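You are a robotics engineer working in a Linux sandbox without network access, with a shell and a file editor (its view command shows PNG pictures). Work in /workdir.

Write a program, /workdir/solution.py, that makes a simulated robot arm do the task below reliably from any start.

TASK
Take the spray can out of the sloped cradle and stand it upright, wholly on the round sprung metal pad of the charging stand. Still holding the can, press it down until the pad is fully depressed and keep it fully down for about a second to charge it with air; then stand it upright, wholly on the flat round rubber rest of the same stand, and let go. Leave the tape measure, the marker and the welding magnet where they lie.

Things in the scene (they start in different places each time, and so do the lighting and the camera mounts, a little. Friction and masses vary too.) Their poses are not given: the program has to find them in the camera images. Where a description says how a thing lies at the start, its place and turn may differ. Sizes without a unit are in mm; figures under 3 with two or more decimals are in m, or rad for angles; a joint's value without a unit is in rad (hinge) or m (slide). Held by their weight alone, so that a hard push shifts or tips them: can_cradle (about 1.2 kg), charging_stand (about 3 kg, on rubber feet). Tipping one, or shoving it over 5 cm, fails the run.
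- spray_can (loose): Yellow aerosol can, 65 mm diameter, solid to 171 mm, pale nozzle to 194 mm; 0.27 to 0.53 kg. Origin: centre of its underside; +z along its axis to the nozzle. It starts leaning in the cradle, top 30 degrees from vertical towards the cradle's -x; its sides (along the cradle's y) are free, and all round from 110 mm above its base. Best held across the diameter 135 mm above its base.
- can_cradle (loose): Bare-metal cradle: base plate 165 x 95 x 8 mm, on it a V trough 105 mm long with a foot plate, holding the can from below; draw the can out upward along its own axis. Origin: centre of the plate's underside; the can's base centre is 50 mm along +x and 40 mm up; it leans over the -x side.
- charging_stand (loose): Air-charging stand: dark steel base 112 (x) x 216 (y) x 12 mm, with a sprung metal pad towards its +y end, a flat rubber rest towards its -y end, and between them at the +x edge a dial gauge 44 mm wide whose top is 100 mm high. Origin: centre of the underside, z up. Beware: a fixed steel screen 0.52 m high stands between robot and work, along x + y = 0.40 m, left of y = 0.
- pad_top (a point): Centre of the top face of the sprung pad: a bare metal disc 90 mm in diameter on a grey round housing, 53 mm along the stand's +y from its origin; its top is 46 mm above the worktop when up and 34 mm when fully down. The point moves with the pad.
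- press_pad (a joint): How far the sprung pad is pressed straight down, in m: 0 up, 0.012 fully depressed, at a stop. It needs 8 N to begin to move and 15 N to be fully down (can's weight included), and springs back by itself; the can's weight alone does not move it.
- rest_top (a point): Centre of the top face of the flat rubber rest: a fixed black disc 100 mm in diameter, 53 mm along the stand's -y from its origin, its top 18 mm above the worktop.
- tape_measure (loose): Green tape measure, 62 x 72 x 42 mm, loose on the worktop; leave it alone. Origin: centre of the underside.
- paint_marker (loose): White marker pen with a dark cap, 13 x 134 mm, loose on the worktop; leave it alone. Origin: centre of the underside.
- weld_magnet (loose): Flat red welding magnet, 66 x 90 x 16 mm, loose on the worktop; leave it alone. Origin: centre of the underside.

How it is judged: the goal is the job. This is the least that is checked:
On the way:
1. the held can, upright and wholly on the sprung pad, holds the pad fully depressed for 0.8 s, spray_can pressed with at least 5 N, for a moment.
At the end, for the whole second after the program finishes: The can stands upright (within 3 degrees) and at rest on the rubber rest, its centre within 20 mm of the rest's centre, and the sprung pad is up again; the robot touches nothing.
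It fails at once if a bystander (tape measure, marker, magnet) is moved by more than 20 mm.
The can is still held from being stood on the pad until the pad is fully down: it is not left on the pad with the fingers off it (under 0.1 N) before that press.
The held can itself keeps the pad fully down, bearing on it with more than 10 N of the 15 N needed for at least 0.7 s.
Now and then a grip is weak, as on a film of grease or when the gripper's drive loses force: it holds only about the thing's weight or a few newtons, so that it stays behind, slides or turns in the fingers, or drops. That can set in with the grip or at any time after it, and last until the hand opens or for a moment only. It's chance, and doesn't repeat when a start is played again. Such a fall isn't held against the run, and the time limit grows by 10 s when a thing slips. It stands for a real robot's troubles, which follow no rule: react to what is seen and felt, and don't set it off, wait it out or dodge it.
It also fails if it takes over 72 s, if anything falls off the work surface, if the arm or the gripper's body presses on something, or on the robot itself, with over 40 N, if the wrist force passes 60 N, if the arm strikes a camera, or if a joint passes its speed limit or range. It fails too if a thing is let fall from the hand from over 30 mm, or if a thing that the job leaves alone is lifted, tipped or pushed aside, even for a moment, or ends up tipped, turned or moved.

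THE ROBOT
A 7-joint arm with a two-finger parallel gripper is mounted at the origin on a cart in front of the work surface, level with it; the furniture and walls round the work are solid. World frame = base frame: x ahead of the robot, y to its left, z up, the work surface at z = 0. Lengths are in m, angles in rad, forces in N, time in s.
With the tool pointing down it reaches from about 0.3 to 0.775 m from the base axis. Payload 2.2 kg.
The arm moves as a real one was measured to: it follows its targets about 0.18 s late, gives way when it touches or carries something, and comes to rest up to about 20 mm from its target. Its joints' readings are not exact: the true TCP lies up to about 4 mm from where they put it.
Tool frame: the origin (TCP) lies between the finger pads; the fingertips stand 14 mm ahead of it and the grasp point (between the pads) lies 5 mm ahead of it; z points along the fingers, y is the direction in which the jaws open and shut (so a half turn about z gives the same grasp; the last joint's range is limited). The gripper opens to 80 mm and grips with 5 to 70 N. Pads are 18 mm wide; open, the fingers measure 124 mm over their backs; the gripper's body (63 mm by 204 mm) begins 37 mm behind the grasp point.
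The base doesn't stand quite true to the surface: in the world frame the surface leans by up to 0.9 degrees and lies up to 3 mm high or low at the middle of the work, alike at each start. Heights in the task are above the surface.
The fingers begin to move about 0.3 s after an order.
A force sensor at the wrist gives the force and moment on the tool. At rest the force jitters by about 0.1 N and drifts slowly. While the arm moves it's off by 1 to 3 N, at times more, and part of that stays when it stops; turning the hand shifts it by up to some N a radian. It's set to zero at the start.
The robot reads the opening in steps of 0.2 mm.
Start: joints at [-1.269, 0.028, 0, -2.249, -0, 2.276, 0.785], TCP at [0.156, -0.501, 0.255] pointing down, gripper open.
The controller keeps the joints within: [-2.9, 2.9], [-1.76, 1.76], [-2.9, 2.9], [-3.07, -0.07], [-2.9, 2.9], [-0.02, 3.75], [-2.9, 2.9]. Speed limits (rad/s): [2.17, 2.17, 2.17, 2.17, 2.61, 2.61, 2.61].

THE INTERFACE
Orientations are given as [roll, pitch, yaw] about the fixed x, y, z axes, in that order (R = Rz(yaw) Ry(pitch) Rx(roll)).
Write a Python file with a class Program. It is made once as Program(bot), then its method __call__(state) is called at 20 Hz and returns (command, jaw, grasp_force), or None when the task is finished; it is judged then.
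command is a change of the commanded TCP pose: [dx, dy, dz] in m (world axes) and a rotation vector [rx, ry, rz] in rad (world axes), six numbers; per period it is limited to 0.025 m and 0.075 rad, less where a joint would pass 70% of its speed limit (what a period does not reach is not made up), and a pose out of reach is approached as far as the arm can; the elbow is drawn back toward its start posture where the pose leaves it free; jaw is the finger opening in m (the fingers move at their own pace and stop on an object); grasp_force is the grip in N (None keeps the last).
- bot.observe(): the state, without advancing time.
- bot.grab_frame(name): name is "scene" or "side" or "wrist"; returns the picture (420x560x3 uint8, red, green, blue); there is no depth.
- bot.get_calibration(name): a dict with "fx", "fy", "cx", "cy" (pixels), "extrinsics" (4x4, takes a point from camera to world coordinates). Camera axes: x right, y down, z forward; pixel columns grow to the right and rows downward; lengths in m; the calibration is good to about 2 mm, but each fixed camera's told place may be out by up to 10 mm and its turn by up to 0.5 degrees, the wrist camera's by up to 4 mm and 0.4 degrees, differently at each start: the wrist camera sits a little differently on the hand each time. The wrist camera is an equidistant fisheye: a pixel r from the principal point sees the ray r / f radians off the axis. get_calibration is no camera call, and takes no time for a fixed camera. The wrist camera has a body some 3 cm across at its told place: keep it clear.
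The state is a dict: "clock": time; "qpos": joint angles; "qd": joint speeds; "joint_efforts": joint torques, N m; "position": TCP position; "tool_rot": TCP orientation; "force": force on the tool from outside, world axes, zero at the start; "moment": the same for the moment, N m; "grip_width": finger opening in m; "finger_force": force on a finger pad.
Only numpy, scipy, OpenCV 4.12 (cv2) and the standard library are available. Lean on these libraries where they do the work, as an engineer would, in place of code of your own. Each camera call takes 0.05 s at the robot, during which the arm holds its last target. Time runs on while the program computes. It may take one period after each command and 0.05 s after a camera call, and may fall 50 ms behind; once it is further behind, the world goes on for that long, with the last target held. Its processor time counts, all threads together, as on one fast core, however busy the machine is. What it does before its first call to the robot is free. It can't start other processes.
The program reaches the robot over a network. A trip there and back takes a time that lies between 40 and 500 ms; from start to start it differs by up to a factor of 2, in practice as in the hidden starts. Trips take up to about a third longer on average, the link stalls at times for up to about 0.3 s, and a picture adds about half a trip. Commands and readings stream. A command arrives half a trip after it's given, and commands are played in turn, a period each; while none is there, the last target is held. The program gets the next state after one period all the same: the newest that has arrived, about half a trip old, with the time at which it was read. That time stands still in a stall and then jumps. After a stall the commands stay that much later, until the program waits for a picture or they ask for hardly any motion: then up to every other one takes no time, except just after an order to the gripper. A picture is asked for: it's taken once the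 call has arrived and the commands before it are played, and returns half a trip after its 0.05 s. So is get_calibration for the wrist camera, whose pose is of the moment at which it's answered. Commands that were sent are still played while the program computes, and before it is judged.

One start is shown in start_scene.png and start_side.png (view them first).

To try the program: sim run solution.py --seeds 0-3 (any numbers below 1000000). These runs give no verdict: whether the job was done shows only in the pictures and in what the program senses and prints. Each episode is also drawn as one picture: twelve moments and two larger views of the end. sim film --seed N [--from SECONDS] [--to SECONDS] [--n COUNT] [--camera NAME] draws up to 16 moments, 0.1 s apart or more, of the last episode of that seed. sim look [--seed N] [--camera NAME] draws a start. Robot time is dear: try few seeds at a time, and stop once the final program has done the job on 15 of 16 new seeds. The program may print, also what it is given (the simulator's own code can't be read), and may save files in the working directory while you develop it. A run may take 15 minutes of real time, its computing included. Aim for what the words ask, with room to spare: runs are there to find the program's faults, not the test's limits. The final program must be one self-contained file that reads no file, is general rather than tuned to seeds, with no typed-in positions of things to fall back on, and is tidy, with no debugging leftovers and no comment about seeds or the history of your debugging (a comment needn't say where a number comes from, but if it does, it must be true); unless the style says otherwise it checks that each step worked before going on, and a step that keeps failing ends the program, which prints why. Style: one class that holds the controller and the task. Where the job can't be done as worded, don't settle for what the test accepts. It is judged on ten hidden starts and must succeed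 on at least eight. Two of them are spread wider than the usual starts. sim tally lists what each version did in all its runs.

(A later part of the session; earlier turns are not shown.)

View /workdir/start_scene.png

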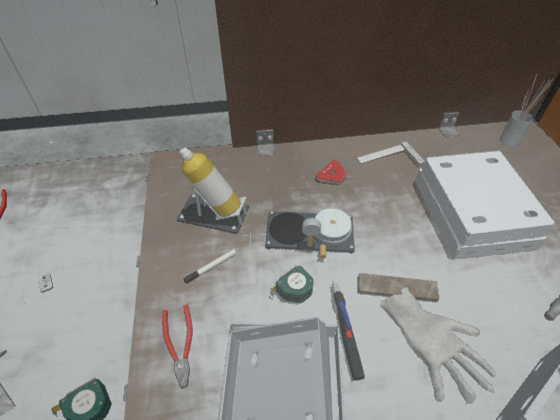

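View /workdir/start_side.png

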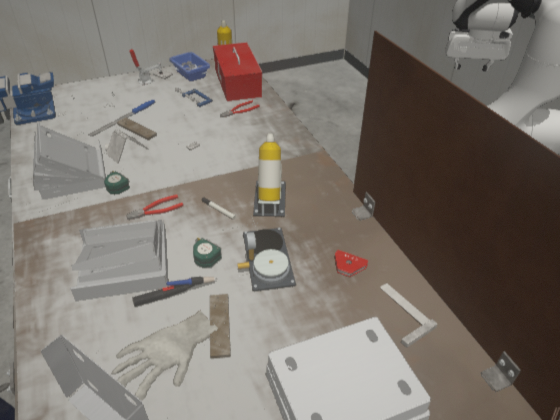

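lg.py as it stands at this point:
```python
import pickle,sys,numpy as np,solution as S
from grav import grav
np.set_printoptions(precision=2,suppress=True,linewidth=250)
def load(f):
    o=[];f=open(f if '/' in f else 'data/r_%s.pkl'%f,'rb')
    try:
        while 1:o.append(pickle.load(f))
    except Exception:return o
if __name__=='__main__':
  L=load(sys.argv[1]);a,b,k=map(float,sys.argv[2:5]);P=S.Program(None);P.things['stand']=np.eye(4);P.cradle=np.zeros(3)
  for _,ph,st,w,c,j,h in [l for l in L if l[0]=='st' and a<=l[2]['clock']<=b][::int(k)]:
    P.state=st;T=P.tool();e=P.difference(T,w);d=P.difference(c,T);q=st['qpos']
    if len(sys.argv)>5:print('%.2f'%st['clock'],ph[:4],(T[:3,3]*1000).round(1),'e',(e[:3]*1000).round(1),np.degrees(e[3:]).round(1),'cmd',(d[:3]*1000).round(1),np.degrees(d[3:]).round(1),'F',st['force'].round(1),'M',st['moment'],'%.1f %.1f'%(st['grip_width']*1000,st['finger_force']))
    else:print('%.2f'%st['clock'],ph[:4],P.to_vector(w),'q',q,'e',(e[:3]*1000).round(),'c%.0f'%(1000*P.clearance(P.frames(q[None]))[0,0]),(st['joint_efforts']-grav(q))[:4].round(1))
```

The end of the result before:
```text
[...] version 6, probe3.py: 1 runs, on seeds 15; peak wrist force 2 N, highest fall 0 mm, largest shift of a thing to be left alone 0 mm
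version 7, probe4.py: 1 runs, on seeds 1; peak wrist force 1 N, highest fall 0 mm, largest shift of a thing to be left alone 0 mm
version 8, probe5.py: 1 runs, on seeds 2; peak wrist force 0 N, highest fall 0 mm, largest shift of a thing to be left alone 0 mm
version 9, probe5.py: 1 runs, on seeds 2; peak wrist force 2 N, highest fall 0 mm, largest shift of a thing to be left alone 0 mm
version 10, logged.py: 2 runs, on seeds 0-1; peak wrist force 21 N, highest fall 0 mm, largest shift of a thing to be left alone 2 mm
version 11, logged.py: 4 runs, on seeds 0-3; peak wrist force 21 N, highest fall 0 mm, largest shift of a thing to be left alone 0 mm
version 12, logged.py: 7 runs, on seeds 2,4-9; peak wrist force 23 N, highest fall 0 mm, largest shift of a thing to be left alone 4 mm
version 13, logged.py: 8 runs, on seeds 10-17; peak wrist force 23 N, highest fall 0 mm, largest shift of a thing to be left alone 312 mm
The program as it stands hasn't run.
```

```bash
cd /workdir; export OMP_NUM_THREADS=1 OPENBLAS_NUM_THREADS=1; tail -150 runs.txt | cut -c1-210; sed -n 714,730p solution.py
```

```bash
cd /workdir; export OMP_NUM_THREADS=1 OPENBLAS_NUM_THREADS=1; python3 lg.py 1022638903 12.5 15 3 f; python3 lg.py 1022638903 22 24.5 3 f
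```

```text
    /workdir/data/r_1022654291.pkl
    7.0 plan share 0.86 can [497.4 395.6  43.1] lean 30.7 pad [566.8 153.6  46. ] rest [565.4  47.9  16.9] grasp [97.5  0.  50. ] 0.146 pad
    12.5 wait_for_fingers None err [ 0.2  2.3 -1. ] [0.2 0.1 0.2] clr [15.4 17.1] w 64.2 ff 70 
    13.9 bear True err [0.1 2.1 0. ] [0.3 0.4 0.2] clr [15.7 16.9] w 64.2 ff 70 F13 above lowest 3.6
    The hand met something.
    14.2 slide False err [ 0.9 -7.2 16. ] [0.1 0.3 0.3] clr [16.  17.4] w 64.2 ff 70 
    15.0 see True 0.81 on stand [-67.8 292.5  54.3] [  2.8 -29.6] vs expected: top [ 0.3  1.2 -2.4] [-0.1 -0.1]
    17.3 see True 0.38 on stand [-22.7 167.4 108.9] [  8.6 -35.6] vs expected: top [ 0.2  7.3 -3.9] [  3.3 -33.8]
    25.5 see True 0.81 on stand [12.6 40.5 78.3] [-2.8  4.5] vs expected: top [-4.3  6.3 -5. ] [ 3.3 -4. ]
    30.8 bear True err [-0.  -0.1  0. ] [-0.9  0.  -0.5] clr [50.3 19.9] w 64.0 ff 70 F19 above lowest 15.4
    Charged. Changing the grasp on the pad before going on to the rest.
    34.1 see True 0.78 on stand [ 2.3 52.1 46.8] [0.2 0.2] vs expected: top [ 0.7 -0.7  1.6] [ 0.4 -0.3]
    34.1 plan share 0.78 can [570.2 153.   49.4] lean 0.7 pad [567.9 154.   48.6] rest [566.5  48.3  19.4] grasp [-67.5   0.   74. ] 0.135 None
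    39.2 wait_for_fingers None err [1.2 0.4 0.4] [ 0.2 -0.2 -0.1] clr [31.1 15.6] w 64.2 ff 70 
    40.5 see True 0.86 on stand [ 6.8 49.8 77.9] [-0.6  0.6] vs expected: top [ 1.1 -0.9  0. ] [-0.1  0. ]
    43.7 see True 0.84 on stand [  3.9 -47.9  49. ] [-0.5 -1.2] vs expected: top [-0.6  0.1  0.1] [ 0.1 -0.9]
    46.8 bear True err [-0.4  0.8  0. ] [ 0.1 -0.1  0.1] clr [71.1 24. ] w 64.2 ff 70 F4 above lowest 8.3
    49.4 see True 0.82 on stand [  0.7 -53.8  19.7] [0.4 0.1] vs expected: top [1.2 0.  0.4] [ 0.3 -0.1]
    Done: the can is charged and stands on the rest.
seed 12: ran (41.57 s, 3.05 s of it while the program computed)
  peaks (forces smoothed over 0.04 s; joint_speed as a share of its limit): {'wrist_N': 22.95, 'joint_speed': 0.5}
  printed:
    /workdir/data/r_1022638061.pkl
    7.2 plan share 0.88 can [551.7 194.8  44.1] lean 31.2 pad [498.1 428.4  49. ] rest [495.1 322.7  20.1] grasp [-52.5  -0.   40. ] 0.146 None
    16.1 wait_for_fingers None err [ 0.7 -0.2 -1.2] [ 0.1  0.  -0.2] clr [22.8 20.9] w 64.2 ff 70 
    17.4 bear True err [0.8 0.3 0. ] [-0.3  0.1 -0.3] clr [25.5 20.2] w 64.2 ff 70 F13 above lowest 3.4
    The hand met something.
    17.7 slide False err [ 4.1 -8.1 15.9] [-0.4  0.2 -0.3] clr [26.2 20.8] w 64.2 ff 70 
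    18.4 see True 0.80 on stand [  64.  -186.7   54.6] [ 11.2 -26.4] vs expected: top [ 1.1 -0.5 -1.2] [-0.1 -0. ]
    24.9 see True 0.77 on stand [-5.8 52.3 71.8] [ 1.1 -0.6] vs expected: top [ 0.3 -0.5  0.2] [-0.4  0.7]
    29.8 bear True err [-0.7  1.8  0. ] [0.3 0.4 0.3] clr [14.  95.5] w 64.2 ff 70 F19 above lowest 15.2
    32.0 see True 0.77 on stand [-2.1 61.7 79.1] [ 0.4 -1.3] vs expected: top [ 0.6 -0.5 -0.6] [-0. -0.]
    34.4 see True 0.72 on stand [ -7.7 -42.2  45.9] [ 0.8 -1.4] vs expected: top [-0.9  0.5  0.7] [-0.2 -0.1]
    37.6 bear True err [-0.3  0.6  0. ] [-0.  0. -0.] clr [12.6 59.8] w 64.2 ff 70 F4 above lowest 10.6
    40.2 see True 0.82 on stand [ -0.2 -52.7  20.4] [ 0.8 -0.9] vs expected: top [ 1.5 -1.5 -1.2] [ 0.9 -1. ]
    Done: the can is charged and stands on the rest.
seed 13: ran (56.16 s, 3.81 s of it while the program computed)
  peaks (forces smoothed over 0.04 s; joint_speed as a share of its limit): {'wrist_N': 21.45, 'joint_speed': 0.58}
  printed:
    /workdir/data/r_1022638903.pkl
    6.9 plan share 0.89 can [637.  155.5  42.1] lean 31.1 pad [509.7 404.9  48.4] rest [489.1 301.1  19.7] grasp [120.   0. -22.] 0.146 None
    13.4 wait_for_fingers None err [0.4 0.  0.2] [-0.1  0.3 -0.3] clr [19.8 17.5] w 64.2 ff 70 
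    14.5 bear False err [0.3 0.1 0. ] [-0.1  0.5 -0.4] clr [21.1 17.2] w 64.5 ff 27 F13 above lowest 3.9
    The fingers slide on the can.
    The grasp failed.
    17.4 see True 1.00 on stand [ 173.5 -166.6   42.1] [ 10.3 -27.5] vs expected: top [-0.1 -0.3  0.3] [-0.1 -0.3]
    17.4 plan share 1.00 can [637.9 156.1  42.2] lean 31.4 pad [510.4 405.1  48.6] rest [489.7 301.4  19.7] grasp [120.   0. -22.] 0.146 None
    22.6 wait_for_fingers None err [-0.1  1.  -0.1] [ 0.2 -0.3  0.1] clr [29.9 17.9] w 64.2 ff 70 
    24.1 bear False err [-0.1  1.1  0. ] [ 0.2 -0.2  0.1] clr [29.9 17.7] w 64.2 ff 70 F13 above lowest 3.7
    The fingers slide on the can.
    The grasp failed.
    26.8 see True 0.94 on stand [ 172.5 -166.4   43.5] [ 10.  -27.6] vs expected: top [-0.5  0.9 -0.3] [-0.4 -0.3]
    26.8 plan share 0.94 can [637.8 156.2  42.4] lean 31.5 pad [510.9 404.8  48.4] rest [490.3 301.1  19.3] grasp [120.   0. -22.] 0.146 None
    31.5 wait_for_fingers None err [0.6 0.  0.4] [ 0.2 -0.2  0. ] clr [29.4 17.2] w 64.2 ff 70 
    32.9 bear True err [0.6 0.3 0. ] [ 0.2 -0.2  0. ] clr [29.5 16.7] w 64.2 ff 70 F13 above lowest 3.4
    The hand met something.
    33.2 slide False err [ 1.5 -6.6 13.4] [ 0.2 -0.2 -0. ] clr [29.5 17.2] w 64.2 ff 70 
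    33.9 see True 0.88 on stand [ 174.2 -167.7   48.8] [  9.2 -27.8] vs expected: top [-0.7  1.2 -0.7] [-0.9 -0.5]
    39.5 see True 0.76 on stand [-3.7 45.  70.8] [0.6 2. ] vs expected: top [-0.1 -1.5 -0.9] [0.7 1.4]
    44.4 bear True err [ 0.8 -0.2  0. ] [ 0.  -0.3  0.2] clr [ 6.6 89.6] w 64.2 ff 70 F19 above lowest 12.0
    46.5 see True 0.77 on stand [ 6.2 57.7 78.5] [-1.2 -0.6] vs expected: top [-0.1  0.9  0.7] [-0.2  0.1]
    49.8 see True 0.74 on stand [ -2.7 -48.8  47.5] [ 1.4 -0.8] vs expected: top [-0.1 -0.2 -0.4] [-0.1 -1.3]
    52.3 bear True err [-0.8  0.9  0. ] [ 0. -0. -0.] clr [ 7.9 76. ] w 64.2 ff 70 F4 above lowest 8.6
    54.8 see True 0.92 on stand [  3.5 -53.9  19.9] [-0.5 -0.1] vs expected: top [ 1.3 -0.6  0.3] [-0.5 -0. ]
    Done: the can is charged and stands on the rest.
seed 14: ran (49.04 s, 3.43 s of it while the program computed)
  peaks (forces smoothed over 0.04 s; joint_speed as a share of its limit): {'wrist_N': 20.2, 'joint_speed': 0.54}
  printed:
    /workdir/data/r_1065052588.pkl
    7.3 plan share 0.86 can [527.7 217.9  42.5] lean 31.2 pad [509.4 447.3  47.9] rest [590.7 379.8  18.7] grasp [120.   0. -40.] 0.146 pad
    14.6 wait_for_fingers None err [ 0.7  0.8 -0.3] [-0.   0.1 -0.1] clr [ 6.4 14.4] w 64.2 ff 70 
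    15.9 bear True err [0.5 0.9 0. ] [ 0.1  0.2 -0.3] clr [ 6.7 13.9] w 64.2 ff 70 F13 above lowest 3.4
    The hand met something.
    16.4 slide False err [ 11.4 -11.   30.4] [-0.1  0.1 -0.2] clr [ 7.4 14.5] w 64.2 ff 70 
    17.4 see True 0.92 on stand [-165.2 -119.9   66. ] [ -3.8 -28.7] vs expected: top [ 0.5  1.2 -1.2] [ 0.3 -0.8]
    25.1 see True 0.80 on stand [-12.6  55.6  65.9] [2.6 0.1] vs expected: top [-0.4  0.8 -1.5] [0.9 0.4]
    29.7 bear True err [-3.  -1.5  0. ] [-0.3  0.7  0.6] clr [13.3 85.6] w 64.2 ff 70 F19 above lowest 6.0
    Charged. Changing the grasp on the pad before going on to the rest.
    33.2 see True 0.86 on stand [ 2.9 52.5 46.9] [-0.1  1. ] vs expected: top [-2.9  1.1  4.7] [-1.   0.9]
    33.2 plan share 0.86 can [513.4 449.2  50.6] lean 0.3 pad [511.1 447.4  49.7] rest [592.3 379.8  20.2] grasp [-15.   0. -22.] 0.146 None
    38.6 wait_for_fingers None err [ 0.1  0.1 -0.2] [-0.1 -0.1 -0. ] clr [17.  98.6] w 64.2 ff 70 
    40.0 see True 0.78 on stand [ 9.9 48.7 80.6] [-1.5 -0.1] vs expected: top [ 1.7 -1.7  0.6] [-0.1 -0.9]
    42.5 see True 0.78 on stand [ -4.  -49.3  45.8] [-0.7  0.4] vs expected: top [-0.8  0.5 -1.2] [0.  0.3]
    44.9 bear True err [-2.  1.  0.] [-0.1  0.5 -0.1] clr [ 2.1 53.3] w 64.2 ff 70 F4 above lowest 8.8
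    47.7 see True 0.90 on stand [ -6.5 -52.8  20. ] [-0.3  0. ] vs expected: top [-0.3 -0.2  0.2] [ 0.3 -0.1]
    Done: the can is charged and stands on the rest.
seed 15: ran (43.9 s, 3.17 s of it while the program computed)
  peaks (forces smoothed over 0.04 s; joint_speed as a share of its limit): {'wrist_N': 21.61, 'joint_speed': 0.5}
  printed:
    /workdir/data/r_1064967967.pkl
    7.2 plan share 0.87 can [444.4 490.9  43.2] lean 30.4 pad [580.9 118.9  46.4] rest [613.9  18.6  16.8] grasp [120.  -0.  62.] 0.135 None
    13.8 wait_for_fingers None err [ 0.7 -2.5  0.1] [-0.2  0.  -0.1] clr [13.3 17.8] w 64.0 ff 70 
    15.2 bear True err [ 0.9 -2.4  0. ] [0.1 0.5 0. ] clr [12.5 17.1] w 64.0 ff 70 F13 above lowest 3.5
    The hand met something.
    15.6 slide False err [  3.6 -15.2  26. ] [-0.1  0.1  0. ] clr [12.6 17.8] w 64.0 ff 70 
    16.4 see True 0.73 on stand [-11.9 430.8  52.9] [ -1.7 -29.2] vs expected: top [ 1.1 -3.1  1.5] [ 0.2 -0.3]
    26.1 see True 0.87 on stand [12.4 46.4 75.5] [-0.8  0.5] vs expected: top [-0.   0.6  1.4] [ 0.2 -0.4]
    31.4 bear True err [ 1.3 -1.   0. ] [-0.3 -0.6 -0. ] clr [14.7 25.8] w 64.0 ff 70 F19 above lowest 11.3
    33.5 see True 0.86 on stand [ 7.3 46.2 69.8] [-1.5  1.2] vs expected: top [ 0.5 -0.3 -0.1] [-0.   0.1]
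    35.9 see True 0.81 on stand [  4.3 -57.1  39.1] [-1.4  0.8] vs expected: top [-1.5  2.2 -2.6] [ 0.2 -0.6]
    39.7 bear True err [ 0.1 -1.2  0. ] [-0.  -0.5  0.3] clr [37.8 40. ] w 64.0 ff 70 F4 above lowest 4.4
    42.5 see True 0.87 on stand [  0.1 -56.   17.5] [0.2 1.8] vs expected: top [0.  0.4 1.9] [-1.   1.8]
    Done: the can is charged and stands on the rest.
seed 16: ran (49.19 s, 3.44 s of it while the program computed)
  peaks (forces smoothed over 0.04 s; joint_speed as a share of its limit): {'wrist_N': 20.66, 'joint_speed': 0.52}
  printed:
    /workdir/data/r_1081383983.pkl
    7.2 plan share 0.89 can [544.7 174.7  42.9] lean 31.3 pad [477.3 459.2  48.9] rest [570.6 409.4  19.8] grasp [ 75.   0. -40.] 0.146 pad
    14.7 wait_for_fingers None err [-0.3 -0.6 -0.9] [-0.4  0.3  0.3] clr [12.9 24.8] w 64.2 ff 70 
    16.1 bear True err [-0.5 -0.3  0. ] [-0.7  0.5 -0. ] clr [17.  24.4] w 64.2 ff 70 F13 above lowest 3.3
    The hand met something.
    16.5 slide False err [  4.3 -10.9  20.7] [-0.3  0.2 -0.2] clr [16.7 24.7] w 64.2 ff 70 
    17.3 see True 0.93 on stand [-225.3 -148.7   57.9] [-17.5 -23.4] vs expected: top [-0.1 -0.6 -1.9] [ 0.2 -0.7]
    24.4 see True 0.75 on stand [-12.5  65.9  70.6] [ 2.9 -3.3] vs expected: top [0.4 0.5 0.3] [0.4 1.1]
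    29.9 bear True err [-1.9 -1.1  0. ] [-0.2  0.8  0. ] clr [11.3 77.7] w 64.2 ff 70 F19 above lowest 15.2
    Charged. Changing the grasp on the pad before going on to the rest.
    33.1 see True 0.82 on stand [ 0.9 51.8 47.1] [-0.   0.6] vs expected: top [-2.3 -0.2  1.8] [-0.6  0.8]
    33.1 plan share 0.82 can [479.2 460.4  50.7] lean 0.2 pad [477.6 460.1  49.7] rest [570.7 410.1  20.2] grasp [-15.   0. -22.] 0.146 None
    38.2 wait_for_fingers None err [ 0.8  0.4 -0.2] [ 0.1 -0.2 -0.1] clr [16.8 95.4] w 64.2 ff 70 
    39.5 see True 0.75 on stand [ 9.9 48.  83.9] [-1.8 -0.1] vs expected: top [ 2.2 -0.8 -0.1] [-0.2 -0.9]
    42.0 see True 0.77 on stand [ -3.5 -48.6  49.4] [-0.7  0.6] vs expected: top [-0.7  0.5 -1.1] [-0.1  0.5]
    45.1 bear True err [-2.1  0.4  0. ] [-0.2  0.5 -0.2] clr [ 5.  58.8] w 64.2 ff 70 F4 above lowest 9.3
    47.9 see True 0.89 on stand [ -6.1 -50.7  20.2] [-0.5 -0.1] vs expected: top [-1.  -0.4 -0.1] [ 0.4 -0.3]
    Done: the can is charged and stands on the rest.
seed 17: ran (45.11 s, 2.85 s of it while the program computed)
  peaks (forces smoothed over 0.04 s; joint_speed as a share of its limit): {'wrist_N': 23.37, 'joint_speed': 0.5}
  printed:
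    /workdir/data/r_1084608750.pkl
    7.1 plan share 0.89 can [516.7 402.   42.7] lean 30.8 pad [570.4 128.8  46.5] rest [640.4  49.5  17.7] grasp [127.5   0.   62. ] 0.135 None
    13.4 wait_for_fingers None err [-0.4 -1.  -2.2] [-0.3  0.4  0.2] clr [ 8.1 21.6] w 64.0 ff 70 
    14.9 bear True err [-1.2 -0.8  0. ] [0.1 0.8 0.3] clr [ 8.3 20.9] w 64.0 ff 70 F13 above lowest 3.4
    The hand met something.
    15.3 slide False err [  3.1 -11.2  19.3] [-0.2  0.4  0.2] clr [ 8.4 21.6] w 64.0 ff 70 
    16.2 see True 0.70 on stand [137.5 283.   49.9] [ -7.9 -28.8] vs expected: top [ 1.9 -2.4 -1.1] [0.9 0. ]
    26.8 see True 0.84 on stand [ 2.7 32.2 68.4] [1.4 4.5] vs expected: top [-2.1  2.4 -8.8] [ 2.  -4.3]
    33.0 bear True err [ 1.6 -1.3  0. ] [-0.7 -0.6 -0.1] clr [21.9 56.2] w 64.0 ff 70 F19 above lowest 11.9
    35.3 see True 0.87 on stand [ 2.2 38.9 77.8] [-0.3  3. ] vs expected: top [ 0.5 -0.5  2.1] [-0.3  0.5]
    37.8 see True 0.85 on stand [ -1.5 -60.3  50.2] [-0.1  1.7] vs expected: top [-0.1  0.   0.1] [ 0.3 -0.1]
    40.9 bear True err [ 0.6 -0.5  0. ] [-0.2 -0.3 -0.1] clr [39.1 40.7] w 64.0 ff 70 F4 above lowest 6.9
    43.8 see True 0.75 on stand [ -1.4 -55.   18.1] [0.7 1.2] vs expected: top [0.3 0.3 0.1] [-0.6  1.5]
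    Done: the can is charged and stands on the rest.
seed 10 drawn, picture: /workdir/pics/film_33_10.png
seed 11 drawn, picture: /workdir/pics/film_33_11.png
seed 12 drawn, picture: /workdir/pics/film_33_12.png
seed 13 drawn, picture: /workdir/pics/film_33_13.png
seed 14 drawn, picture: /workdir/pics/film_33_14.png
seed 15 drawn, picture: /workdir/pics/film_33_15.png
seed 16 drawn, picture: /workdir/pics/film_33_16.png
seed 17 drawn, picture: /workdir/pics/film_33_17.png
8 run
                view["from_tool"] = view["to_camera"] @ self.frames(view["joints"], 0.0)[0, 7]
            views.append(view)
        return views

    def to_camera(self, view, fixes):
        """From the world to a view's camera, with the calibration errors taken out."""
        told = view["to_camera"]
        if view["name"] == "wrist":
            tool = self.frames(view["joints"], self.joint_offsets(fixes))[0, 7]
            told = view["from_tool"] @ np.linalg.inv(tool)
        return self.moved(np.eye(4), fixes[view["name"]]) @ told

    def project(self, view, points, to_camera=None):
        to_camera = self.to_camera(view, self.fixes) if to_camera is None else to_camera
        local = self.apply(to_camera, points)
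        if view["name"] == "wrist":
            off_axis = np.linalg.norm(local[..., :2], axis=-1, keepdims=True) + 1e-9
```

```text
12.50 sett [650.3  76.  173.2] e [-2.1 -0.4  1.8] [0.4 0.1 0. ] cmd [ 8.1 -2.8 -3.2] [-2.7  0.6  0.9] F [ 6.  -2.4 -1.6] M [-1.2  -0.5   0.07] 79.9 0.0
12.64 sett [650.3  76.1 172.2] e [-2.  -0.3  0.8] [0.2 0.1 0.1] cmd [ 8.6 -2.9 -2.5] [-2.6  0.7  0.7] F [ 6.1 -2.6 -1.9] M [-1.2  -0.5   0.06] 79.9 0.0
12.80 wait [650.5  76.3 171.3] e [-1.9 -0.1 -0.1] [ 0.1 -0.   0.2] cmd [ 8.4 -3.1 -1.5] [-2.5  0.8  0.7] F [ 5.9 -2.4 -1.7] M [-1.2  -0.5   0.06] 79.9 0.0
12.94 wait [650.7  76.3 170.8] e [-1.6 -0.  -0.6] [ 0.  -0.1  0.2] cmd [ 7.9 -3.3 -0.9] [-2.3  0.9  0.7] F [ 5.8 -2.5 -1.4] M [-1.19 -0.49  0.05] 79.9 0.0
13.10 wait [650.9  76.3 170.7] e [-1.5 -0.1 -0.7] [ 0.  -0.1  0.3] cmd [ 7.7 -3.2 -0.7] [-2.4  1.   0.7] F [ 5.8 -2.7 -1.3] M [-1.19 -0.5   0.06] 79.9 0.0
13.24 wait [650.9  76.1 170.8] e [-1.5 -0.3 -0.6] [ 0.1 -0.1  0.3] cmd [ 7.8 -3.1 -0.9] [-2.4  1.   0.6] F [ 5.8 -2.8 -1.4] M [-1.2  -0.51  0.07] 69.2 0.0
13.39 wait [651.8  76.3 171.2] e [-0.6 -0.1 -0.2] [ 0.  -0.3  0.3] cmd [ 6.  -3.3 -1.2] [-2.4  1.2  0.6] F [ 6.3 -2.6 -1.1] M [-1.17 -0.41  0.05] 64.2 70.0
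13.51 bear [651.7  76.3 171.2] e [-0.6 -0.1  2.8] [ 0.1 -0.3  0.3] cmd [ 7.2 -2.9  1.8] [-2.5  1.   0.5] F [ 6.9 -2.5 -1.9] M [-1.22 -0.65 -0.1 ] 64.5 37.2
13.51 bear [651.7  76.3 171.2] e [-0.6 -0.1  2.8] [ 0.1 -0.3  0.3] cmd [ 7.5 -2.8  3. ] [-2.5  0.9  0.4] F [ 6.9 -2.5 -1.9] M [-1.22 -0.65 -0.1 ] 64.5 37.2
13.85 bear [651.8  76.3 171.3] e [-0.6 -0.1  5.9] [ 0.1 -0.4  0.4] cmd [ 7.7 -2.8  0.3] [-2.6  1.   0.3] F [ 6.5 -2.3 -2.5] M [-1.36 -0.57 -0.03] 64.5 26.7
13.99 bear [651.8  76.3 171.3] e [-0.6 -0.   8.9] [ 0.1 -0.4  0.4] cmd [ 7.9 -2.9 -2.7] [-2.5  1.1  0.3] F [ 5.9 -2.4 -3. ] M [-1.43 -0.55  0.05] 64.5 26.7
14.15 bear [651.8  76.4 171.4] e [-0.5 -0.  12. ] [ 0.  -0.4  0.5] cmd [ 8.  -2.9 -5.7] [-2.5  1.1  0.2] F [ 5.7 -2.4 -3. ] M [-1.41 -0.5   0.08] 64.5 26.7
14.30 bear [651.8  76.3 171.3] e [-0.6 -0.  14.9] [ 0.  -0.4  0.5] cmd [ 8.2 -3.  -8.9] [-2.4  0.9  0.4] F [ 5.6 -2.6 -1.4] M [-1.23 -0.38  0.13] 64.5 26.7
14.44 bear [651.8  76.3 171.2] e [-0.5 -0.  17.8] [ 0.1 -0.4  0.5] cmd [  8.2  -3.  -12.7] [-2.3  0.5  0.7] F [ 5.6 -2.6 -0.1] M [-1.03 -0.33  0.2 ] 64.5 26.7
14.59 wait [651.9  76.2 170.7] e [-0.4 -0.2 -0.4] [ 0.1 -0.4  0.4] cmd [ 6.1 -3.1  1.6] [-2.5  1.3  0.4] F [ 6.1 -2.9 -0. ] M [-0.96 -0.32  0.15] 64.5 26.7
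14.75 wait [652.5  75.9 169. ] e [ 0.1 -0.5 -2. ] [ 0.1 -0.5  0.3] cmd [ 3.3 -3.3  3.6] [-2.6  1.8  0.5] F [ 4.8 -3.5  3.1] M [-0.63  0.15  0.42] 64.2 70.0
14.90 wait [652.5  75.9 169.1] e [ 0.1 -0.5 -2. ] [ 0.2 -0.5  0.3] cmd [ 2.1 -3.4  4.2] [-2.8  1.9  0.5] F [ 5.2 -3.2  1.5] M [-0.89  0.06  0.28] 64.2 70.0
22.02 wait [651.5  74.5 170.8] e [-0.7 -1.2 -0.2] [-0.3  0.4  0.1] cmd [ 0.1 -1.5  1.5] [-1.3 -0.3  0.7] F [ 6.1 -2.7 -1.7] M [-1.21 -0.5   0.07] 79.9 0.0
22.17 wait [651.5  74.6 170.8] e [-0.7 -1.2 -0.2] [-0.3  0.4  0.1] cmd [ 0.1 -1.5  1.4] [-1.3 -0.3  0.7] F [ 6.2 -2.6 -1.5] M [-1.2  -0.51  0.06] 79.9 0.0
22.32 wait [651.5  74.5 170.8] e [-0.7 -1.2 -0.2] [-0.3  0.4  0.1] cmd [ 0.1 -1.5  1.4] [-1.3 -0.3  0.7] F [ 6.1 -2.7 -1.4] M [-1.2  -0.5   0.06] 76.0 0.0
22.47 wait [652.1  74.8 171.1] e [-0.1 -0.9  0.1] [-0.2  0.3 -0. ] cmd [-0.5 -1.8  1.1] [-1.4 -0.2  0.9] F [ 5.8 -4.3 -1.2] M [-1.46 -0.33  0.29] 64.2 70.0
22.62 bear [652.1  74.7 171.1] e [-0.1 -1.   1.1] [-0.2  0.3 -0. ] cmd [ 0.3 -1.6  2.7] [-1.4 -0.3  0.9] F [ 6.4 -2.5 -1.6] M [-1.21 -0.47  0.01] 64.2 70.0
22.77 bear [652.1  74.7 171.1] e [-0.1 -1.   4.1] [-0.2  0.3 -0. ] cmd [ 1.8 -1.2  1.8] [-1.3 -0.4  1. ] F [ 6.6 -2.5 -1.6] M [-1.22 -0.46  0.01] 64.2 70.0
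22.93 bear [652.1  74.7 171.1] e [-0.1 -1.   7.1] [-0.2  0.3 -0. ] cmd [ 2.3 -1.  -1. ] [-1.4 -0.4  1.1] F [ 6.7 -2.5 -1.7] M [-1.25 -0.47  0.02] 64.2 70.0
23.07 bear [652.1  74.7 171.1] e [-0.1 -1.  10.1] [-0.2  0.3 -0. ] cmd [ 2.6 -0.9 -4. ] [-1.5 -0.5  1.2] F [ 6.6 -2.5 -1.6] M [-1.24 -0.44  0.03] 64.2 70.0
23.07 bear [652.1  74.7 171.1] e [-0.1 -1.  10.1] [-0.2  0.3 -0. ] cmd [ 2.7 -1.  -4.1] [-1.6 -0.5  1.3] F [ 6.6 -2.5 -1.6] M [-1.24 -0.44  0.03] 64.2 70.0
23.37 bear [652.1  74.7 171.1] e [-0.1 -1.  13.1] [-0.2  0.3 -0. ] cmd [ 2.8 -0.9 -7.3] [-1.7 -0.5  1.3] F [ 6.3 -2.6 -1.3] M [-1.26 -0.35  0.09] 64.2 70.0
23.52 bear [652.   74.7 171.1] e [-0.1 -1.  16.1] [-0.2  0.3 -0. ] cmd [  2.9  -1.  -10.8] [-1.8 -0.5  1.4] F [ 6.2 -2.9 -0.8] M [-1.22 -0.29  0.11] 64.2 70.0
23.68 bear [652.   74.7 171. ] e [-0.1 -1.  19. ] [-0.2  0.3 -0. ] cmd [  2.9  -1.2 -15. ] [-1.9 -0.5  1.5] F [ 6.2 -3.4  0.8] M [-1.04 -0.14  0.15] 64.2 70.0
23.71 bear [652.   74.7 171. ] e [-0.1 -1.  20. ] [-0.2  0.3 -0. ] cmd [  2.9  -1.2 -17. ] [-1.9 -0.5  1.5] F [ 6.2 -3.6  1.2] M [-0.99 -0.11  0.16] 64.2 70.0
23.97 bear [652.   74.7 170.9] e [-0.1 -1.1 21.9] [-0.2  0.2  0. ] cmd [  2.7  -1.2 -20.9] [-1.9 -0.4  1.6] F [ 6.2 -3.7  4.3] M [-0.55  0.13  0.18] 64.2 70.0
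24.12 wait [652.   74.7 170.8] e [-0.1 -1.1 -0. ] [-0.2  0.2  0. ] cmd [ 1.3 -0.9 -0.8] [-1.7 -0.4  1.3] F [ 6.1 -3.8  5.1] M [-0.44  0.18  0.18] 64.2 70.0
24.27 wait [652.   74.6 170.7] e [-0.2 -1.1 -0.1] [-0.2  0.2  0. ] cmd [-0.2 -0.5  1.1] [-1.3 -0.4  1. ] F [ 6.2 -4.1  7.7] M [-0.08  0.37  0.23] 64.2 70.0
24.42 wait [652.1  74.6 171. ] e [-0.1 -1.1  0.1] [-0.2  0.2  0. ] cmd [-0.6 -0.5  1. ] [-1.2 -0.4  0.9] F [ 5.8 -2.6 -0.3] M [-1.09 -0.2   0.15] 64.2 70.0
```

View /workdir/pics/film_33_11.png

```bash
cd /workdir; export OMP_NUM_THREADS=1 OPENBLAS_NUM_THREADS=1; grep -n -A48 "^seed 10: ran" runs.txt | cut -c1-220; python3 lg.py 1022654291 12.3 19 4 f
```

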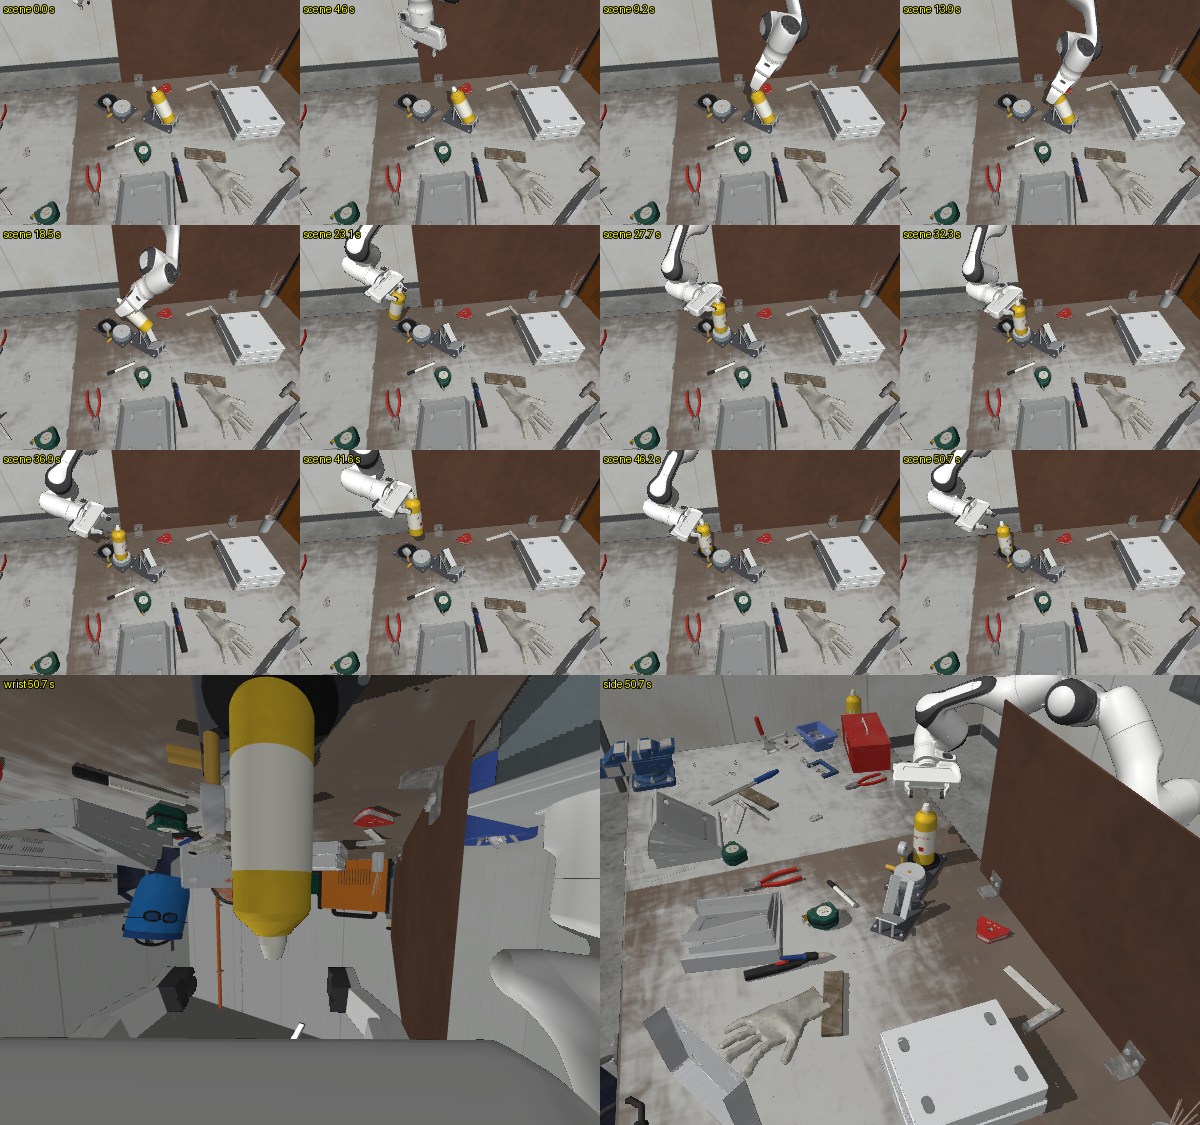

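```text
176:seed 10: ran (40.68 s, 4.5 s of it while the program computed)
177-  peaks (forces smoothed over 0.04 s; joint_speed as a share of its limit): {'wrist_N': 10.5, 'joint_speed': 0.5}
178-  printed:
179-    /workdir/data/r_1022635283.pkl
180-    7.5 plan share 0.85 can [467.4 446.8  41.5] lean 30.8 pad [535.6 178.3  44.2] rest [628.5 127.9  15. ] grasp [105.  -0.  50.] 0.135 pad
181-    The grasp failed.
182-    15.0 see True 0.91 on stand [204.1 241.4  42.9] [-22.8 -19.6] vs expected: top [-0.4 -1.7  1.1] [ 0.  -1.3]
183-    15.0 plan share 0.91 can [468.1 447.1  44.9] lean 31.9 pad [536.9 178.   46.9] rest [629.8 127.6  17.8] grasp [105.  -0.  50.] 0.135 pad
184-    The hand met something.
185-    18.6 slide False err [ 0.5 -0.5 -7.3] [ 0.3 -0.2 -0.4] clr [15.9 25.4] w 79.9 ff 0 
186-    The grasp failed.
187-    The hand met something.
188-    18.7 slide False err [-0.4 -0.4 -6.7] [ 0.1 -0.1 -0.4] clr [15.9 25.3] w 79.9 ff 0 
189-    19.4 see True 0.74 on stand [206.3 239.   42.3] [-22.5 -19.1] vs expected: top [ 0.   1.2 -1.7] [-0.1  1.2]
190-    19.4 plan share 0.74 can [467.6 446.5  43.1] lean 31.1 pad [536.4 177.4  46.3] rest [629.9 128.   17.2] grasp [105.  -0.  50.] 0.135 pad
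191-    The grasp failed.
192-    25.8 see True 0.90 on stand [206.5 239.   43.4] [-22.9 -19.2] vs expected: top [-0.4  0.5  0.4] [-0.2 -0.1]
193-    25.8 plan share 0.90 can [467.9 446.9  43.9] lean 31.5 pad [536.5 177.5  46.2] rest [630.  128.2  17.3] grasp [105.  -0.  50.] 0.135 pad
194-    The grasp failed.
195-    32.6 see True 0.93 on stand [207.4 238.3  44. ] [-23.2 -19.3] vs expected: top [-0.1  1.  -0. ] [-0.2  0.5]
196-    32.6 plan share 0.93 can [468.  447.1  44.8] lean 31.9 pad [536.2 177.5  46.3] rest [629.8 128.4  17.3] grasp [105.  -0.  50.] 0.135 pad
197-    The grasp failed.
198-    39.4 see True 0.90 on stand [207.  238.5  44.3] [-23.1 -19.2] vs expected: top [-0.2  1.   0.1] [-0.2  0.6]
199-    Giving up: the job is not done after 5 grasps
200-seed 11: ran (50.71 s, 3.77 s of it while the program computed)
201-  peaks (forces smoothed over 0.04 s; joint_speed as a share of its limit): {'wrist_N': 21.57, 'joint_speed': 0.52}
202-  printed:
203-    /workdir/data/r_1022654291.pkl
204-    7.0 plan share 0.86 can [497.4 395.6  43.1] lean 30.7 pad [566.8 153.6  46. ] rest [565.4  47.9  16.9] grasp [97.5  0.  50. ] 0.146 pad
205-    12.5 wait_for_fingers None err [ 0.2  2.3 -1. ] [0.2 0.1 0.2] clr [15.4 17.1] w 64.2 ff 70 
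206-    13.9 bear True err [0.1 2.1 0. ] [0.3 0.4 0.2] clr [15.7 16.9] w 64.2 ff 70 F13 above lowest 3.6
207-    The hand met something.
208-    14.2 slide False err [ 0.9 -7.2 16. ] [0.1 0.3 0.3] clr [16.  17.4] w 64.2 ff 70 
209-    15.0 see True 0.81 on stand [-67.8 292.5  54.3] [  2.8 -29.6] vs expected: top [ 0.3  1.2 -2.4] [-0.1 -0.1]
210-    17.3 see True 0.38 on stand [-22.7 167.4 108.9] [  8.6 -35.6] vs expected: top [ 0.2  7.3 -3.9] [  3.3 -33.8]
211-    25.5 see True 0.81 on stand [12.6 40.5 78.3] [-2.8  4.5] vs expected: top [-4.3  6.3 -5. ] [ 3.3 -4. ]
212-    30.8 bear True err [-0.  -0.1  0. ] [-0.9  0.  -0.5] clr [50.3 19.9] w 64.0 ff 70 F19 above lowest 15.4
213-    Charged. Changing the grasp on the pad before going on to the rest.
214-    34.1 see True 0.78 on stand [ 2.3 52.1 46.8] [0.2 0.2] vs expected: top [ 0.7 -0.7  1.6] [ 0.4 -0.3]
215-    34.1 plan share 0.78 can [570.2 153.   49.4] lean 0.7 pad [567.9 154.   48.6] rest [566.5  48.3  19.4] grasp [-67.5   0.   74. ] 0.135 None
216-    39.2 wait_for_fingers None err [1.2 0.4 0.4] [ 0.2 -0.2 -0.1] clr [31.1 15.6] w 64.2 ff 70 
217-    40.5 see True 0.86 on stand [ 6.8 49.8 77.9] [-0.6  0.6] vs expected: top [ 1.1 -0.9  0. ] [-0.1  0. ]
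218-    43.7 see True 0.84 on stand [  3.9 -47.9  49. ] [-0.5 -1.2] vs expected: top [-0.6  0.1  0.1] [ 0.1 -0.9]
219-    46.8 bear True err [-0.4  0.8  0. ] [ 0.1 -0.1  0.1] clr [71.1 24. ] w 64.2 ff 70 F4 above lowest 8.3
220-    49.4 see True 0.82 on stand [  0.7 -53.8  19.7] [0.4 0.1] vs expected: top [1.2 0.  0.4] [ 0.3 -0.1]
221-    Done: the can is charged and stands on the rest.
222-seed 12: ran (41.57 s, 3.05 s of it while the program computed)
223-  peaks (forces smoothed over 0.04 s; joint_speed as a share of its limit): {'wrist_N': 22.95, 'joint_speed': 0.5}
224-  printed:
12.32 wait [505.1 319.8 179.3] e [-0.5 -2.8  0.9] [-0.3 -0.  -0.2] cmd [9.9 5.9 3.2] [-0.3  0.2  0.2] F [ 0.   3.9 -0.4] M [0.41 0.4  0.01] 64.2 70.0
12.53 bear [505.  319.8 179.3] e [-0.6 -2.8  2.9] [-0.3 -0.  -0.3] cmd [10.8  6.7  6. ] [-0.1 -0.   0.3] F [ 0.2  3.6 -0.8] M [0.38 0.35 0.02] 64.2 70.0
12.72 bear [505.  319.8 179.3] e [-0.6 -2.8  7. ] [-0.3 -0.  -0.3] cmd [10.8  6.9  4.3] [ 0.  -0.1  0.4] F [ 0.   3.3 -1.7] M [0.38 0.45 0.  ] 64.2 70.0
12.93 bear [505.1 320.  179.4] e [-0.5 -2.6 11. ] [-0.3 -0.1 -0.2] cmd [9.5 6.7 0.2] [ 0.1 -0.2  0.2] F [-0.5  2.9 -1.3] M [0.23 0.56 0.  ] 64.2 70.0
13.11 bear [505.2 320.  179.3] e [-0.3 -2.6 15. ] [-0.3 -0.1 -0.2] cmd [ 7.7  6.7 -4.7] [ 0.1 -0.5 -0.4] F [-1.   2.4  0.6] M [-0.01  0.79  0.02] 64.2 70.0
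13.32 bear [505.2 320.  179.3] e [-0.4 -2.6 17.9] [-0.4 -0.1 -0.2] cmd [ 6.5  6.3 -9.9] [ 0.2 -0.4 -0.4] F [-1.2  2.   2.5] M [-0.22  0.93 -0.  ] 64.2 70.0
13.53 bear [505.2 320.  179.1] e [-0.4 -2.6 21.8] [-0.4 -0.2 -0.3] cmd [  5.5   6.3 -17.3] [ 0.2 -0.2 -0.5] F [-2.2  1.4  6.6] M [-0.59  1.11 -0.03] 64.2 70.0
13.72 bear [505.2 320.  179. ] e [-0.4 -2.6 25.2] [-0.4 -0.3 -0.3] cmd [  4.6   6.4 -26.1] [ 0.1  0.1 -0.7] F [-2.9  0.9 10.8] M [-0.97  1.22 -0.08] 64.2 70.0
13.93 slid [505.1 320.  178.8] e [-0.5 -1.8 -1.1] [-0.4 -0.4 -0.3] cmd [7.3 6.7 3.8] [-0.1  0.9  0. ] F [-3.4  0.6 15.5] M [-1.37  1.36 -0.05] 64.2 70.0
14.13 slid [505.1 320.  179.1] e [ -1.2   4.4 -12.3] [-0.4 -0.4 -0.3] cmd [ 5.8 -1.9 21.9] [0.2 1.1 0.5] F [-0.   1.9  5.4] M [-0.41  0.5   0.09] 64.2 70.0
14.33 slid [505.4 320.  179.5] e [ -1.1   6.5 -15.9] [-0.  -0.  -0.3] cmd [ 4.4 -5.1 26.9] [-0.1  0.7  0.6] F [ 0.9  5.1 -4.4] M [ 0.77  0.02 -0.01] 64.2 70.0
14.53 trav [508.1 318.1 186.3] e [  1.3   5.2 -10.5] [ 0.6 -0.1 -0.1] cmd [ 1.5 -3.6 21.6] [-1.2  0.3  0.7] F [ 0.7  3.3 -3.7] M [ 0.56  0.15 -0.02] 64.2 70.0
15.47 trav [508.6 316.6 191.7] e [ -6.9  19.9 -25. ] [ 4.   0.1 -0.7] cmd [ 13.2 -16.2  37.6] [-4.9  0.   1.5] F [ 0.6  4.3 -3.9] M [ 0.6   0.14 -0.03] 64.2 70.0
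15.68 trav [509.2 308.9 200.2] e [-22.9  46.9 -16.2] [ 9.2  1.5 -1.9] cmd [ 30.  -42.8  30.1] [-10.1  -1.4   2.7] F [-1.   6.8 -4.3] M [ 1.37  0.45 -0.19] 64.2 70.0
15.88 trav [520.8 289.1 216.5] e [-25.9  63.5  -0.6] [11.8  1.7 -1.8] cmd [ 35.2 -58.   11.7] [-13.   -1.5   2.5] F [-1.4  8.4 -1.1] M [ 2.11  0.6  -0.03] 64.2 70.0
16.07 trav [537.5 254.1 219.1] e [-21.2  65.2  -5.2] [12.5  1.9 -1.9] cmd [ 27.2 -61.5  16. ] [-13.5  -2.    2.3] F [-1.9 10.2 -2.3] M [ 2.58  1.08 -0.08] 64.2 70.0
16.27 trav [549.9 226.  221.8] e [-16.2  65.5  -8.9] [11.5  2.1 -1. ] cmd [ 19.2 -62.5  23.7] [-12.1  -2.9   0.6] F [-2.8 11.9 -2.2] M [ 2.84  1.08 -0.19] 64.2 70.0
16.48 trav [561.3 192.3 228.3] e [-5.7 36.  -3.2] [5.8 1.  0.3] cmd [  8.3 -33.   19.5] [-6.2 -2.  -0.7] F [-4.1  9.9 -1.7] M [ 2.38  1.01 -0.11] 64.0 70.0
16.68 trav [566.1 174.9 234. ] e [-1.  18.6  2.5] [3.6 0.3 0.6] cmd [  5.6 -14.9  10.5] [-4.4 -1.3 -1. ] F [-2.6 10.2 -0.7] M [ 2.42  0.91 -0.09] 64.0 70.0
16.88 trav [566.4 174.3 235.9] e [-0.7 18.   4.3] [3.4 0.1 0.8] cmd [  5.8 -14.2   7.9] [-4.3 -1.1 -1.2] F [-1.7 10.6 -1.1] M [ 2.41  0.76 -0.08] 64.0 70.0
18.25 trav [566.3 174.4 236. ] e [-0.8 18.3  2.8] [ 2.4 -0.2  1.8] cmd [  6.2 -14.8   9.2] [-3.2 -0.7 -2.2] F [-1.7 10.6 -1.6] M [ 2.48  0.72 -0.08] 64.0 70.0
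18.46 trav [566.4 174.2 236. ] e [-0.8 18.4 -1.7] [-0.3 -1.   4.5] cmd [ 10.5 -14.1  15. ] [-0.   0.9 -5.3] F [-2.7 11.2 -1.7] M [ 2.63  0.93 -0.07] 64.0 70.0
18.54 trav [566.  173.6 235.8] e [-1.4 18.3 -9.1] [-4.3 -1.9  8.6] cmd [ 10.9 -14.4  24.8] [ 4.3  2.4 -9. ] F [-2.8  9.6 -1.3] M [ 2.3   0.98 -0.03] 64.0 70.0
18.85 trav [564.3 167.2 238.8] e [ -3.2  12.3 -15.3] [-7.4 -1.  10.4] cmd [11.1 -8.6 33.3] [  7.7   1.6 -10.7] F [-2.9  7.6 -2.6] M [ 1.79  1.06 -0.1 ] 64.0 70.0
```

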